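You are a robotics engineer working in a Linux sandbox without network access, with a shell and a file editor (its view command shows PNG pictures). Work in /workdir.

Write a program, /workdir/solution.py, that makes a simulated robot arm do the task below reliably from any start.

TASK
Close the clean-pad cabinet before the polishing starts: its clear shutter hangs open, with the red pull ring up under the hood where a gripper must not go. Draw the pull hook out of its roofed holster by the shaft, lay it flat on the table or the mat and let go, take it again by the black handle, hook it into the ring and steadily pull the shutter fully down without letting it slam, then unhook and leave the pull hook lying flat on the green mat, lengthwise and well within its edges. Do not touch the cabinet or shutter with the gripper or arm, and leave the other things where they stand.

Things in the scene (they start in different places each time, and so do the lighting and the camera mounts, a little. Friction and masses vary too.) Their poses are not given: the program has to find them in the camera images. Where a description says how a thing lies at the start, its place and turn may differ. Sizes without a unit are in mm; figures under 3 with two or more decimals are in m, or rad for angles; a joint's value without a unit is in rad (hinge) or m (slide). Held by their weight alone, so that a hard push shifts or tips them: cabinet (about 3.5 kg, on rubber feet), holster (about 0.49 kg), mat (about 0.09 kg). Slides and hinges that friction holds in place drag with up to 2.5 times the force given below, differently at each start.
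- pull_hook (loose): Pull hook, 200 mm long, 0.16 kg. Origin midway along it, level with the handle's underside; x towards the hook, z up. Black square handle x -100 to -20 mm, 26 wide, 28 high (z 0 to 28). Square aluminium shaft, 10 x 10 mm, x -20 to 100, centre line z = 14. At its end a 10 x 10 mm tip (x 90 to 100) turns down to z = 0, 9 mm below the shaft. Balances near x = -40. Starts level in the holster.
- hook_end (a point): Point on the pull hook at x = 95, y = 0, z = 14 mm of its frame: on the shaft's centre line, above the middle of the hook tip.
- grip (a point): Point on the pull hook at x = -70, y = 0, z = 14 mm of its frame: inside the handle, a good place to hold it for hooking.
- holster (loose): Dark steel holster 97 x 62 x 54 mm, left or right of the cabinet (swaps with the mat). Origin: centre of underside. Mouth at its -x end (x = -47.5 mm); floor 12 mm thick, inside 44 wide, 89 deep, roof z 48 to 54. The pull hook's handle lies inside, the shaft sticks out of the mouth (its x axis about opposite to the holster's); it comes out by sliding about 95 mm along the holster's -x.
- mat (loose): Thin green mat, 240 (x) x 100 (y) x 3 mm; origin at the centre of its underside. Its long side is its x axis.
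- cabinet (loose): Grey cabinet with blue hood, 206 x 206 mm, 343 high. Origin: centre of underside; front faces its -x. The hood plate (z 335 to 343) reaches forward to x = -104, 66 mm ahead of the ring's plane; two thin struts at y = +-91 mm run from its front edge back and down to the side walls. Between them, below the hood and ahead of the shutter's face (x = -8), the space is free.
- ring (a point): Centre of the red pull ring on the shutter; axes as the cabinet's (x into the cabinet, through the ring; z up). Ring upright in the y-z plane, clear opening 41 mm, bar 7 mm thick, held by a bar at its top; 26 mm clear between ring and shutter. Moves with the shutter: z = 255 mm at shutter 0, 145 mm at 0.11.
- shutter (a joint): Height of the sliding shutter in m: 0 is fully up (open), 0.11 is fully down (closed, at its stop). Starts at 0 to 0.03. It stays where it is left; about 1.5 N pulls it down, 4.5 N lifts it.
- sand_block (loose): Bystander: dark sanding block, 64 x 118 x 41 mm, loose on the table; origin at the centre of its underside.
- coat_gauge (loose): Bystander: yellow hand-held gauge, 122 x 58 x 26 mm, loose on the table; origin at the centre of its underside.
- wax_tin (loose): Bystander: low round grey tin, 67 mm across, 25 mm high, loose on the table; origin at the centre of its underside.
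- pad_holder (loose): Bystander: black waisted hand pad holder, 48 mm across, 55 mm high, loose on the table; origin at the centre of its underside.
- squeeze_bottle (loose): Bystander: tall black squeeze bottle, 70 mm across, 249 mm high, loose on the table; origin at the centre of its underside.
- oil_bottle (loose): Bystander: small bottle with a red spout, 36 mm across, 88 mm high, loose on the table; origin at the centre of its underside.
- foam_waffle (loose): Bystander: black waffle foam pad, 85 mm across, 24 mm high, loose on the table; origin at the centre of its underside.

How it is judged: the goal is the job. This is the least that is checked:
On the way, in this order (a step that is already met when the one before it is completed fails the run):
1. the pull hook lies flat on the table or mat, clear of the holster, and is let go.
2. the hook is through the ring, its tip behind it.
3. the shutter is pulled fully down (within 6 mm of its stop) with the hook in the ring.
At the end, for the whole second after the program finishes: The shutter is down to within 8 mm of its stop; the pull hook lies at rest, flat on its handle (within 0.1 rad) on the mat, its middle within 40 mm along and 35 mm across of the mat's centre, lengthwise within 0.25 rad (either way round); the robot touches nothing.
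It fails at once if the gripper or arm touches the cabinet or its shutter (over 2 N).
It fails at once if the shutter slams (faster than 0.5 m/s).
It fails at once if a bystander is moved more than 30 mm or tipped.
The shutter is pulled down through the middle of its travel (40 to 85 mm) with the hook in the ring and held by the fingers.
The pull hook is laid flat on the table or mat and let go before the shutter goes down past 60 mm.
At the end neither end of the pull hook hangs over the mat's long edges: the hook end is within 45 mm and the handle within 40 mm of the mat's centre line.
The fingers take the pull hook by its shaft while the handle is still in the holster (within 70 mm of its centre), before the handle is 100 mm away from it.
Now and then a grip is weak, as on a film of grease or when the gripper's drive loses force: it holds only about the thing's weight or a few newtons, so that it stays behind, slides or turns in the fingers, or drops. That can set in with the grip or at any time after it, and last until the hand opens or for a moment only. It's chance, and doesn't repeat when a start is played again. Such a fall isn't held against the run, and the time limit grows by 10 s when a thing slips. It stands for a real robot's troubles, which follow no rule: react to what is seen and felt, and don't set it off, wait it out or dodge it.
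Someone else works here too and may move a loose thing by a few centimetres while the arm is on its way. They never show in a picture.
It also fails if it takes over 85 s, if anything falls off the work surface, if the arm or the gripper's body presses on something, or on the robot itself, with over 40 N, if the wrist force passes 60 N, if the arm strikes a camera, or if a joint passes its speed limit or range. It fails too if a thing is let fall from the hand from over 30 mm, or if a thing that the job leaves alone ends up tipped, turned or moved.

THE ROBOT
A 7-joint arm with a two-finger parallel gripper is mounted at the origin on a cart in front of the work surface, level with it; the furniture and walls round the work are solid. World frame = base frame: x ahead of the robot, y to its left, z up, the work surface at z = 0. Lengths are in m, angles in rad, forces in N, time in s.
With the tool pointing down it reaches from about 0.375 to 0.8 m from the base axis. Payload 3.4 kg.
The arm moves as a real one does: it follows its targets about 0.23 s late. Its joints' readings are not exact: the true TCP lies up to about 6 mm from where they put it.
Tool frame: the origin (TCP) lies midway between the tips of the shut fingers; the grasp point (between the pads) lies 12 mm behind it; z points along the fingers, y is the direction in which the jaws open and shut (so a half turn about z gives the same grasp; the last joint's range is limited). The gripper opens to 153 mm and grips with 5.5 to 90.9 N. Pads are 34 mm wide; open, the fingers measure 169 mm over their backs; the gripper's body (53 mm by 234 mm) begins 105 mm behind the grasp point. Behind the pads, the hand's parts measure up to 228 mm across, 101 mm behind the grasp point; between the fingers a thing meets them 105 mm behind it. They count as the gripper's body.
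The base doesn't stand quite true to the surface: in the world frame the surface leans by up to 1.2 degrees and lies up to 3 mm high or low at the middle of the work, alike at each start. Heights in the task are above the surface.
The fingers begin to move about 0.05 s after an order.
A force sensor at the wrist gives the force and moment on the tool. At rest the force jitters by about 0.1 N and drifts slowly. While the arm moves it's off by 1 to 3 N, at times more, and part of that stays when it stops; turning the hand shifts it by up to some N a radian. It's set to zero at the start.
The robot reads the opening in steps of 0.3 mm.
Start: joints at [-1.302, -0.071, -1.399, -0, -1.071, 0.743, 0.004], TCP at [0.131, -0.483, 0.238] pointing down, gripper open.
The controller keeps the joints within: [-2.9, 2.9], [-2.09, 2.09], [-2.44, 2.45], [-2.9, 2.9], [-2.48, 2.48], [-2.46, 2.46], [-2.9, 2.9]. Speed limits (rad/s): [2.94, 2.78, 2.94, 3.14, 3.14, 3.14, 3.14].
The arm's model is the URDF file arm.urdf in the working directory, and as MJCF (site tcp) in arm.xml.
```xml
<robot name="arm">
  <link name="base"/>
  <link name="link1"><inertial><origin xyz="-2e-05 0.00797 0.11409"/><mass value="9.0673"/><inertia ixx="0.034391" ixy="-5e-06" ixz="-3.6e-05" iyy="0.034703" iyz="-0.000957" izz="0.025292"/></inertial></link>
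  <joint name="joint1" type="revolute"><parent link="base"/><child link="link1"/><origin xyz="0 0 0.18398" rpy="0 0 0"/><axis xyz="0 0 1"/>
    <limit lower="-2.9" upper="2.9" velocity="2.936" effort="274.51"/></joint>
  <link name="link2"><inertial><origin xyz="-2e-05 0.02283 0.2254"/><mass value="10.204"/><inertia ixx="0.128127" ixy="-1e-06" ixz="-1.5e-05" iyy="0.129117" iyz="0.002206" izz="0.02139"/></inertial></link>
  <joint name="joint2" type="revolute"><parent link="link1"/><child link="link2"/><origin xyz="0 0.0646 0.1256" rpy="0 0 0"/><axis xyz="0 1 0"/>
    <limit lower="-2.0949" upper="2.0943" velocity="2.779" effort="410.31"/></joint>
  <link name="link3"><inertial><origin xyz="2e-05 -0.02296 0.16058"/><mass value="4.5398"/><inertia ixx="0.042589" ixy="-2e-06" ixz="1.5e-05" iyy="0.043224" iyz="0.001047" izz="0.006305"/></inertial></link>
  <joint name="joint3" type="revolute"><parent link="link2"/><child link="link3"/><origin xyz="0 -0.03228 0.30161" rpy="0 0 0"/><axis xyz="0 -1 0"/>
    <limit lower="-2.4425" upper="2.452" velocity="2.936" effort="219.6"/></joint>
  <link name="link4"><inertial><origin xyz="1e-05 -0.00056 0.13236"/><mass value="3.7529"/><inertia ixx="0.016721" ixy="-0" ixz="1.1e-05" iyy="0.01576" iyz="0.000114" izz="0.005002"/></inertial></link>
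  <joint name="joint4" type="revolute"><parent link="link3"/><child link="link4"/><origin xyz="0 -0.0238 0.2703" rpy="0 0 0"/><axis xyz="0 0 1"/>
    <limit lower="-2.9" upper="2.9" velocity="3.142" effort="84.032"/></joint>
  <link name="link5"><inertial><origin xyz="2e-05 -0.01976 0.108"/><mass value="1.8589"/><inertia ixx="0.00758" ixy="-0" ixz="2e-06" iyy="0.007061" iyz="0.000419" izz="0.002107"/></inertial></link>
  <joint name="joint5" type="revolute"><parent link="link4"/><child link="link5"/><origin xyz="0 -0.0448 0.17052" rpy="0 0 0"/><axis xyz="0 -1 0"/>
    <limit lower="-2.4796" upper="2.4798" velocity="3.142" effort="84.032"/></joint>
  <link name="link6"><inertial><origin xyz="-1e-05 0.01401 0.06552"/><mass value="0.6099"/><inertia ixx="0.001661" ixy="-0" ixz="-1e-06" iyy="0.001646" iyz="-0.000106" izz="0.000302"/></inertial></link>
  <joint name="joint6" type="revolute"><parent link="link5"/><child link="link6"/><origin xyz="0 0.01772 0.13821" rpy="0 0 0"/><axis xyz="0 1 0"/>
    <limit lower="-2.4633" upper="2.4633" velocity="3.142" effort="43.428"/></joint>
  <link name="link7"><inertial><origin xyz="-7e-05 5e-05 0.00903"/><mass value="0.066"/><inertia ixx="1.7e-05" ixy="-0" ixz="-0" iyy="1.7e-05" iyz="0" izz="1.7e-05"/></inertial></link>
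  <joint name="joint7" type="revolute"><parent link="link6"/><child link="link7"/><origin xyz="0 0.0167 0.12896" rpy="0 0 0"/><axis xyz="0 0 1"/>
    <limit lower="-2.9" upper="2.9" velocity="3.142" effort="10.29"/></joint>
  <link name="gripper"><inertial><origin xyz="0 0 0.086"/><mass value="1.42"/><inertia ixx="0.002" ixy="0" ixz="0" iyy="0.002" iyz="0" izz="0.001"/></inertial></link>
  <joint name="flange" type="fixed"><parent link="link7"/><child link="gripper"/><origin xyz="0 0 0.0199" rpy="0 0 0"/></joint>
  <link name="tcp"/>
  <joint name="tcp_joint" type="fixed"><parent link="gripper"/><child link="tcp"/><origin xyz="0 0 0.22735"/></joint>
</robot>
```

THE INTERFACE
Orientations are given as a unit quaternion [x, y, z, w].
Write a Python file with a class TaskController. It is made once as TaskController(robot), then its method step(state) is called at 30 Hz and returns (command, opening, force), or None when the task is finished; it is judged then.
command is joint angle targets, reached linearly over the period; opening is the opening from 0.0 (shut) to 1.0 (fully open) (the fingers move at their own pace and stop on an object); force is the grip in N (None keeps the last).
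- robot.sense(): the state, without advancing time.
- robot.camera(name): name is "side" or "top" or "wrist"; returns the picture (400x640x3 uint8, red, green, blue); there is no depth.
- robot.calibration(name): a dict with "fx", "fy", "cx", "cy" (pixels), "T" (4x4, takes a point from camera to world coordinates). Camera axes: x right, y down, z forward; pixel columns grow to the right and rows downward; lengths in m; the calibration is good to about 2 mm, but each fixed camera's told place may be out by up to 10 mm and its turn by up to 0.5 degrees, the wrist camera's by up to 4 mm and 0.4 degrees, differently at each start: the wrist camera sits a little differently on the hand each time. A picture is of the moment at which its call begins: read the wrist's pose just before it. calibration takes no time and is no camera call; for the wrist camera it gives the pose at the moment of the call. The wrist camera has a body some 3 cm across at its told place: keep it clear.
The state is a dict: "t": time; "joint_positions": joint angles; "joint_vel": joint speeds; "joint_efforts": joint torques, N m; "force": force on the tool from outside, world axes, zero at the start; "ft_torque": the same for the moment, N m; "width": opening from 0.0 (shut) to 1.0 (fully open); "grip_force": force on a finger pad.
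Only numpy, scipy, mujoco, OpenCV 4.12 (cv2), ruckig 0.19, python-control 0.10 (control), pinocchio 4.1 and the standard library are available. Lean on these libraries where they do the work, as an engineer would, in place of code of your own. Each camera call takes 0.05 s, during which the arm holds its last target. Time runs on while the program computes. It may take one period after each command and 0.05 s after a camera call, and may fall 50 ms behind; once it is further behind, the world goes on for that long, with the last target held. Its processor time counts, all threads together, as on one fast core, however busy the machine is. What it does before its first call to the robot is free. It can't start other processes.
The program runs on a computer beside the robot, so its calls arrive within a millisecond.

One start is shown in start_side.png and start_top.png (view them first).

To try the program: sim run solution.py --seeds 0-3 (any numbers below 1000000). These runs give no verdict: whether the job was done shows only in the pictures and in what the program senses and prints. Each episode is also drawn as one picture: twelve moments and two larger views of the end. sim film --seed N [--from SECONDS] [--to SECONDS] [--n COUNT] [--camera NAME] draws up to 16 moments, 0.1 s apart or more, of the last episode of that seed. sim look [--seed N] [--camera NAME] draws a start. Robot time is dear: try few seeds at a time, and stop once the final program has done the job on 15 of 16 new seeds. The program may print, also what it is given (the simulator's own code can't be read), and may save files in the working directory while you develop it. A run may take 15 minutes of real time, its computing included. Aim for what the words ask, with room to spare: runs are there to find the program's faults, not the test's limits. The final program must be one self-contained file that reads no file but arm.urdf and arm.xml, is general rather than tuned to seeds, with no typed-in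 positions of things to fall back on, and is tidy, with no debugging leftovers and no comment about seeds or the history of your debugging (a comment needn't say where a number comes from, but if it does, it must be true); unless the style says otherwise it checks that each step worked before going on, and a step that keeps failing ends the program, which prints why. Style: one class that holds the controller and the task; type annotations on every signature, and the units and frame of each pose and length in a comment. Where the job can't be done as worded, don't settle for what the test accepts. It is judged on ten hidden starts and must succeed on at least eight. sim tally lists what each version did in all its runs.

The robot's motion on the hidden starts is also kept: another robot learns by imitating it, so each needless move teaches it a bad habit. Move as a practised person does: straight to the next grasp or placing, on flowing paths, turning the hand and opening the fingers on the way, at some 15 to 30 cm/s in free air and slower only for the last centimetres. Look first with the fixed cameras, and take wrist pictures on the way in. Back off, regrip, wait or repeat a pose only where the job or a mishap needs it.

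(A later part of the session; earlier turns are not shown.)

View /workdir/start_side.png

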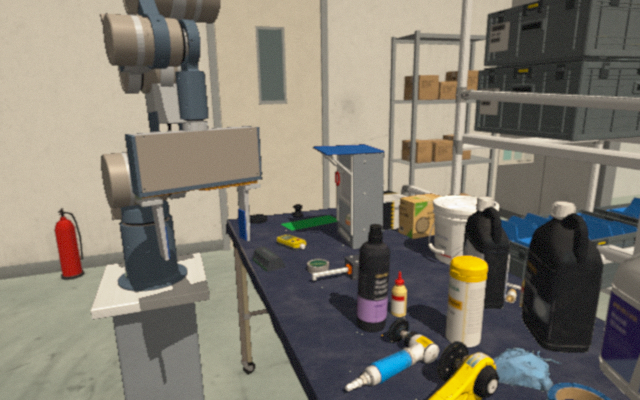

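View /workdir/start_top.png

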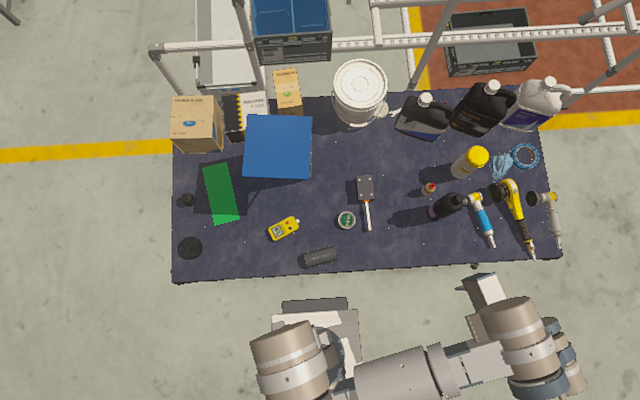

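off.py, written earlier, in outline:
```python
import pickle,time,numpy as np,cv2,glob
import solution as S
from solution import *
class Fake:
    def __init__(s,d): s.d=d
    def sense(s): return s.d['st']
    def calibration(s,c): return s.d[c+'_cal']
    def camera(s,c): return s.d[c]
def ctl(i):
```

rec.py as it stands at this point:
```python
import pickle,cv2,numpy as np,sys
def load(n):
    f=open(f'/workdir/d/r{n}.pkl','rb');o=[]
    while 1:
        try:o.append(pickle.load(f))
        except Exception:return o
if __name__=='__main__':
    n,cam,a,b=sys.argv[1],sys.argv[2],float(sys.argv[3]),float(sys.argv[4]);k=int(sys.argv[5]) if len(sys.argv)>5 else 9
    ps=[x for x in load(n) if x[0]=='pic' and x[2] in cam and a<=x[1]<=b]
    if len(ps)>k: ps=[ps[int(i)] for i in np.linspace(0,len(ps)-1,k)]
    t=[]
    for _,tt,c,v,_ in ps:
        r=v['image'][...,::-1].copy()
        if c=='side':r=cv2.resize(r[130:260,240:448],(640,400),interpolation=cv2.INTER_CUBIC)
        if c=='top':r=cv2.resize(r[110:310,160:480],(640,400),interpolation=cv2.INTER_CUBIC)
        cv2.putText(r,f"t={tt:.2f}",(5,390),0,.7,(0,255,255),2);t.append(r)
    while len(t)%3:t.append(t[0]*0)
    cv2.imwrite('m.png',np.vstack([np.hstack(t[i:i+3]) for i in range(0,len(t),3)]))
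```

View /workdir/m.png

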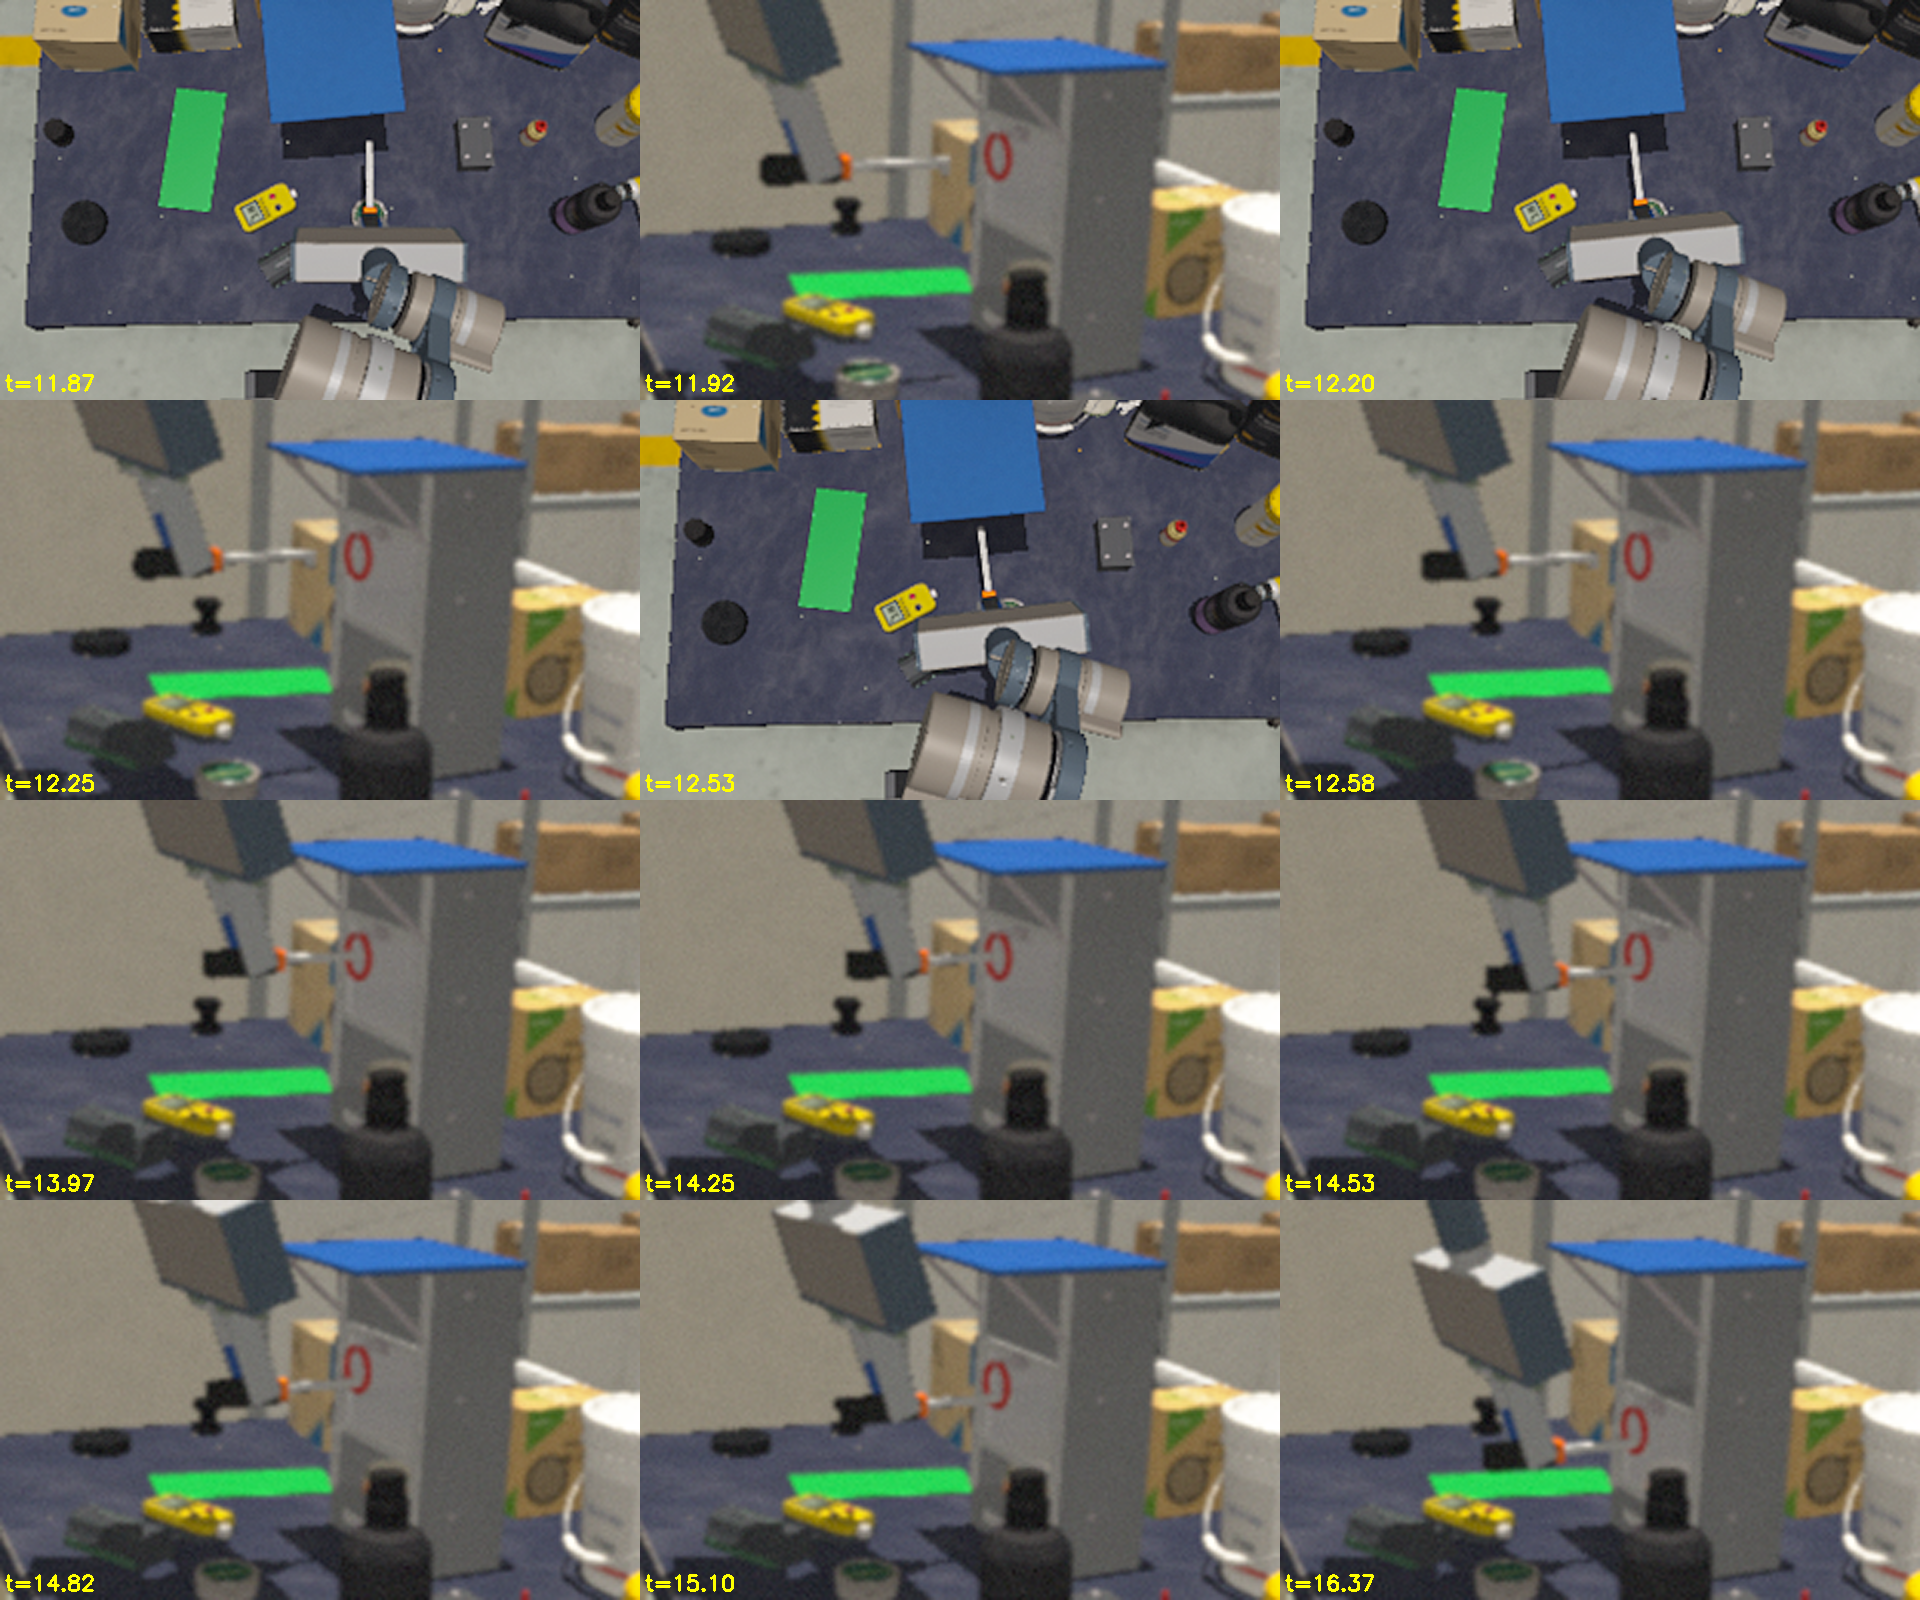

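```bash
cd /workdir; cat > pads.py <<'E'
from off import *
from rec import load
out=[]
for i in range(36):
    c=ctl(i);v=c._look('wrist');m=(tint(v['image'],'blue')>.45).astype('u1');m[335:]=0;m[:190]=0
    n,l,s,_=cv2.connectedComponentsWithStats(m);r=[]
    for j in sorted(np.argsort(-s[1:,4])[:2]+1,key=lambda j:s[j,0]):
        p=np.argwhere(l==j)[:,::-1];sg=1 if s[j,0]<320 else -1
        r.append(p[np.argmax(sg*p[:,0]*1.0-p[:,1]*1.0)])
    T=np.linalg.inv(v['hand'])@v['T'];w=dict(v,T=T);q=at_height(w,np.array(r,float),0.);k=.153/abs(q[0,1]-q[1,1]);q=T[:3,3]+(q-T[:3,3])*k
    out.append(q.mean(0)*1e3)
out=np.array(out);print(out.round(1).T,out.mean(0),out.std(0))
c=ctl(0)
for x in load(0):
    if x[0]=='pic' and x[2]=='wrist':
        v=dict(x[3]);v['image']=v['image'].astype('f4');k=x[4]
        t=time.process_time();h=c._find_hook(v,k['hook'][2,3]) if k['held'] is None else None;t1=time.process_time()
        m=c._fit_plate(v,'green',MAT_SIZE,k['mat'],True) if x[1]>17 else None;t2=time.process_time()
        s=c._sight_hook(v,v['hand']@k['held']) if k['held'] is not None else None
        print(round(x[1],2),P(v['hand']),'hook',h if h is None else P(h),'mat',m if m is None else P(m),s and {a:(None if b is None else round(float(b)*1e3,1)) for a,b in s.items() if a not in('across','end_z')},round((t1-t)*1e3),round((t2-t1)*1e3))
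E
python3 pads.py
```

```text
[[ 13.5  16.   11.3   2.4  13.3  15.6  18.8  15.2  14.7  13.4  14.5  12.5   2.3  16.8   3.5  13.8  18.    3.3  13.4  15.4  16.   17.2  14.4  14.5  18.8  14.2  12.6  16.2  18.3  13.7  14.1  17.9
   16.6  13.3  13.3  19.8]
 [ -1.4  -0.6 -10.5  -1.8  -1.3  -1.7  -1.8   0.4   0.3   2.1 -13.3  -2.4 -14.4   0.1  -6.2  -9.6  -0.4 -13.8  -1.5   1.3  -0.6  -1.2  -1.2  -1.4   2.6   2.3   0.3  -3.5   1.1  -0.7  -0.2  -3.9
    0.1  -1.    0.7  -0.5]
 [  4.1   4.8  29.7   3.    2.7   6.3   1.4   3.    3.1   0.6  36.3   0.8  31.7   5.3  11.7  31.7   5.   34.1   5.4   2.9   4.8   3.9   1.1   5.8   1.4   3.2   3.6   1.3   1.5   4.7   1.1   3.
    5.3  -0.1   2.7   2.5]] [13.8433 -2.3246  7.4892] [ 4.3572  4.4053 10.3728]
1.77 [ 368.4 -370.6  188.  -159.8] hook None mat None None 6 0
2.05 [ 436.  -358.9  159.6 -168.8] hook None mat None None 12 0
2.33 [ 502.6 -347.6  131.2 -177.1] hook [ 554.3 -336.3    4.1  179.1] mat None None 13 0
2.62 [ 538.5 -341.9  101.1  178.8] hook [ 554.2 -335.8    4.   179.2] mat None None 10 0
2.9 [ 536.8 -336.5   55.5  178.9] hook [ 554.2 -335.6    4.2  179.2] mat None None 10 0
4.05 [ 538.6 -335.7    6.9  179.2] hook None mat None {'offset': 0.3, 'slope': 4.0, 'collar': None, 'end': -0.1, 'score': 964.8} 0 0
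4.33 [ 535.7 -334.7    7.7  179.3] hook None mat None {'offset': 0.3, 'slope': 4.4, 'collar': None, 'end': -0.2, 'score': 969.0} 0 0
4.62 [ 511.7 -334.6    8.9  179.2] hook None mat None {'offset': 0.2, 'slope': 5.4, 'collar': None, 'end': 0.1, 'score': 971.8} 0 0
4.9 [ 481.  -334.2    9.   179.2] hook None mat None {'offset': 0.3, 'slope': 4.6, 'collar': None, 'end': -0.0, 'score': 941.3} 0 0
5.18 [ 451.4 -333.6    9.   179.9] hook None mat None {'offset': 0.2, 'slope': 5.0, 'collar': None, 'end': -0.0, 'score': 951.5} 0 0
5.47 [ 441.1 -333.6    8.9 -171.6] hook None mat None {'offset': 0.3, 'slope': 3.1, 'collar': None, 'end': 0.0, 'score': 873.0} 0 0
5.75 [ 440.5 -333.7    8.5 -157.9] hook None mat None {'offset': 0.2, 'slope': 4.8, 'collar': None, 'end': 0.0, 'score': 875.5} 0 0
6.03 [ 440.6 -333.9    8.4 -143.6] hook None mat None {'offset': 0.1, 'slope': 6.6, 'collar': None, 'end': 0.0, 'score': 948.1} 0 0
6.32 [ 440.7 -334.     8.4 -129.1] hook None mat None {'offset': 0.3, 'slope': 4.1, 'collar': None, 'end': 0.0, 'score': 967.8} 0 0
6.6 [ 440.7 -334.     8.1 -114.7] hook None mat None {'offset': 0.2, 'slope': 4.9, 'collar': None, 'end': -0.1, 'score': 1064.4} 0 0
7.88 [ 442.1 -334.6   -6.1  -89.1] hook [ 441.8 -318.8  -10.7  -89. ] mat None None 9 0
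8.17 [ 440.6 -333.5   -4.2  -89.1] hook [ 441.7 -318.7   -8.9  -89. ] mat None None 9 0
8.45 [ 442.  -334.3   22.2  -89.1] hook [ 441.5 -318.6   -7.4  -89. ] mat None None 19 0
8.73 [ 442.4 -319.7   43.   -89.7] hook [ 441.5 -319.9   -4.9  -89. ] mat None None 17 0
9.02 [ 440.1 -282.1   41.1  -88.6] hook [ 442.4 -319.4   -9.   -88.9] mat None None 20 0
9.93 [ 442.2 -278.8    2.6  -88.9] hook None mat None {'offset': 0.9, 'slope': 0.6, 'collar': 0.3, 'end': None, 'score': 1147.2} 0 0
10.22 [ 441.1 -278.6    3.9  -88.8] hook None mat None {'offset': 0.9, 'slope': 0.6, 'collar': 0.3, 'end': None, 'score': 1152.0} 0 0
10.5 [ 441.  -277.9   38.4  -88.7] hook None mat None {'offset': 0.9, 'slope': 1.1, 'collar': 0.3, 'end': None, 'score': 1138.1} 0 0
10.78 [ 444.1 -270.8   91.   -83.8] hook None mat None {'offset': 0.9, 'slope': 0.4, 'collar': 0.3, 'end': None, 'score': 1201.6} 0 0
11.07 [ 440.4 -234.9  128.   -65.1] hook None mat None {'offset': 0.9, 'slope': 0.9, 'collar': 0.2, 'end': None, 'score': 1223.3} 0 0
11.35 [ 437.7 -189.9  164.4  -41.3] hook None mat None {'offset': 0.6, 'slope': 3.7, 'collar': 0.3, 'end': None, 'score': 1317.3} 0 0
17.35 [515.6 -74.5 139.9   4.7] hook None mat None {'offset': 0.6, 'slope': 4.3, 'collar': 0.3, 'end': None, 'score': 1216.2} 0 2
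17.63 [491.3 -74.3 140.    4.4] hook None mat None {'offset': 0.5, 'slope': 2.3, 'collar': 0.2, 'end': None, 'score': 1312.1} 0 2
17.92 [482.7 -41.6 135.7   2.8] hook None mat [629.  212.    3.   -8.2] {'offset': 0.7, 'slope': 0.6, 'collar': 0.3, 'end': None, 'score': 1423.6} 0 12
18.2 [485.5  18.7 127.9   0.5] hook None mat [629.1 211.4   3.4  -8.2] {'offset': 0.7, 'slope': 0.5, 'collar': 0.3, 'end': None, 'score': 1246.3} 0 7
18.48 [512.8  82.9 121.1  -2.6] hook None mat [628.9 211.2   3.9  -8.1] {'offset': 0.8, 'slope': 2.2, 'collar': 0.3, 'end': None, 'score': 1344.0} 0 8
18.77 [549.3 148.4 113.7  -5.3] hook None mat [630.  211.1   4.   -8.1] {'offset': 0.7, 'slope': 3.8, 'collar': 0.3, 'end': None, 'score': 1455.0} 0 8
19.05 [580.2 202.3 104.7  -7.3] hook None mat [628.8 210.8   5.5  -8.1] {'offset': 0.7, 'slope': 5.0, 'collar': 0.3, 'end': None, 'score': 1465.3} 0 7
21.33 [590.4 217.5  75.5  -8.2] hook [629.4 211.5   3.2  -8.1] mat [628.6 211.    5.7  -8.2] None 25 7
```

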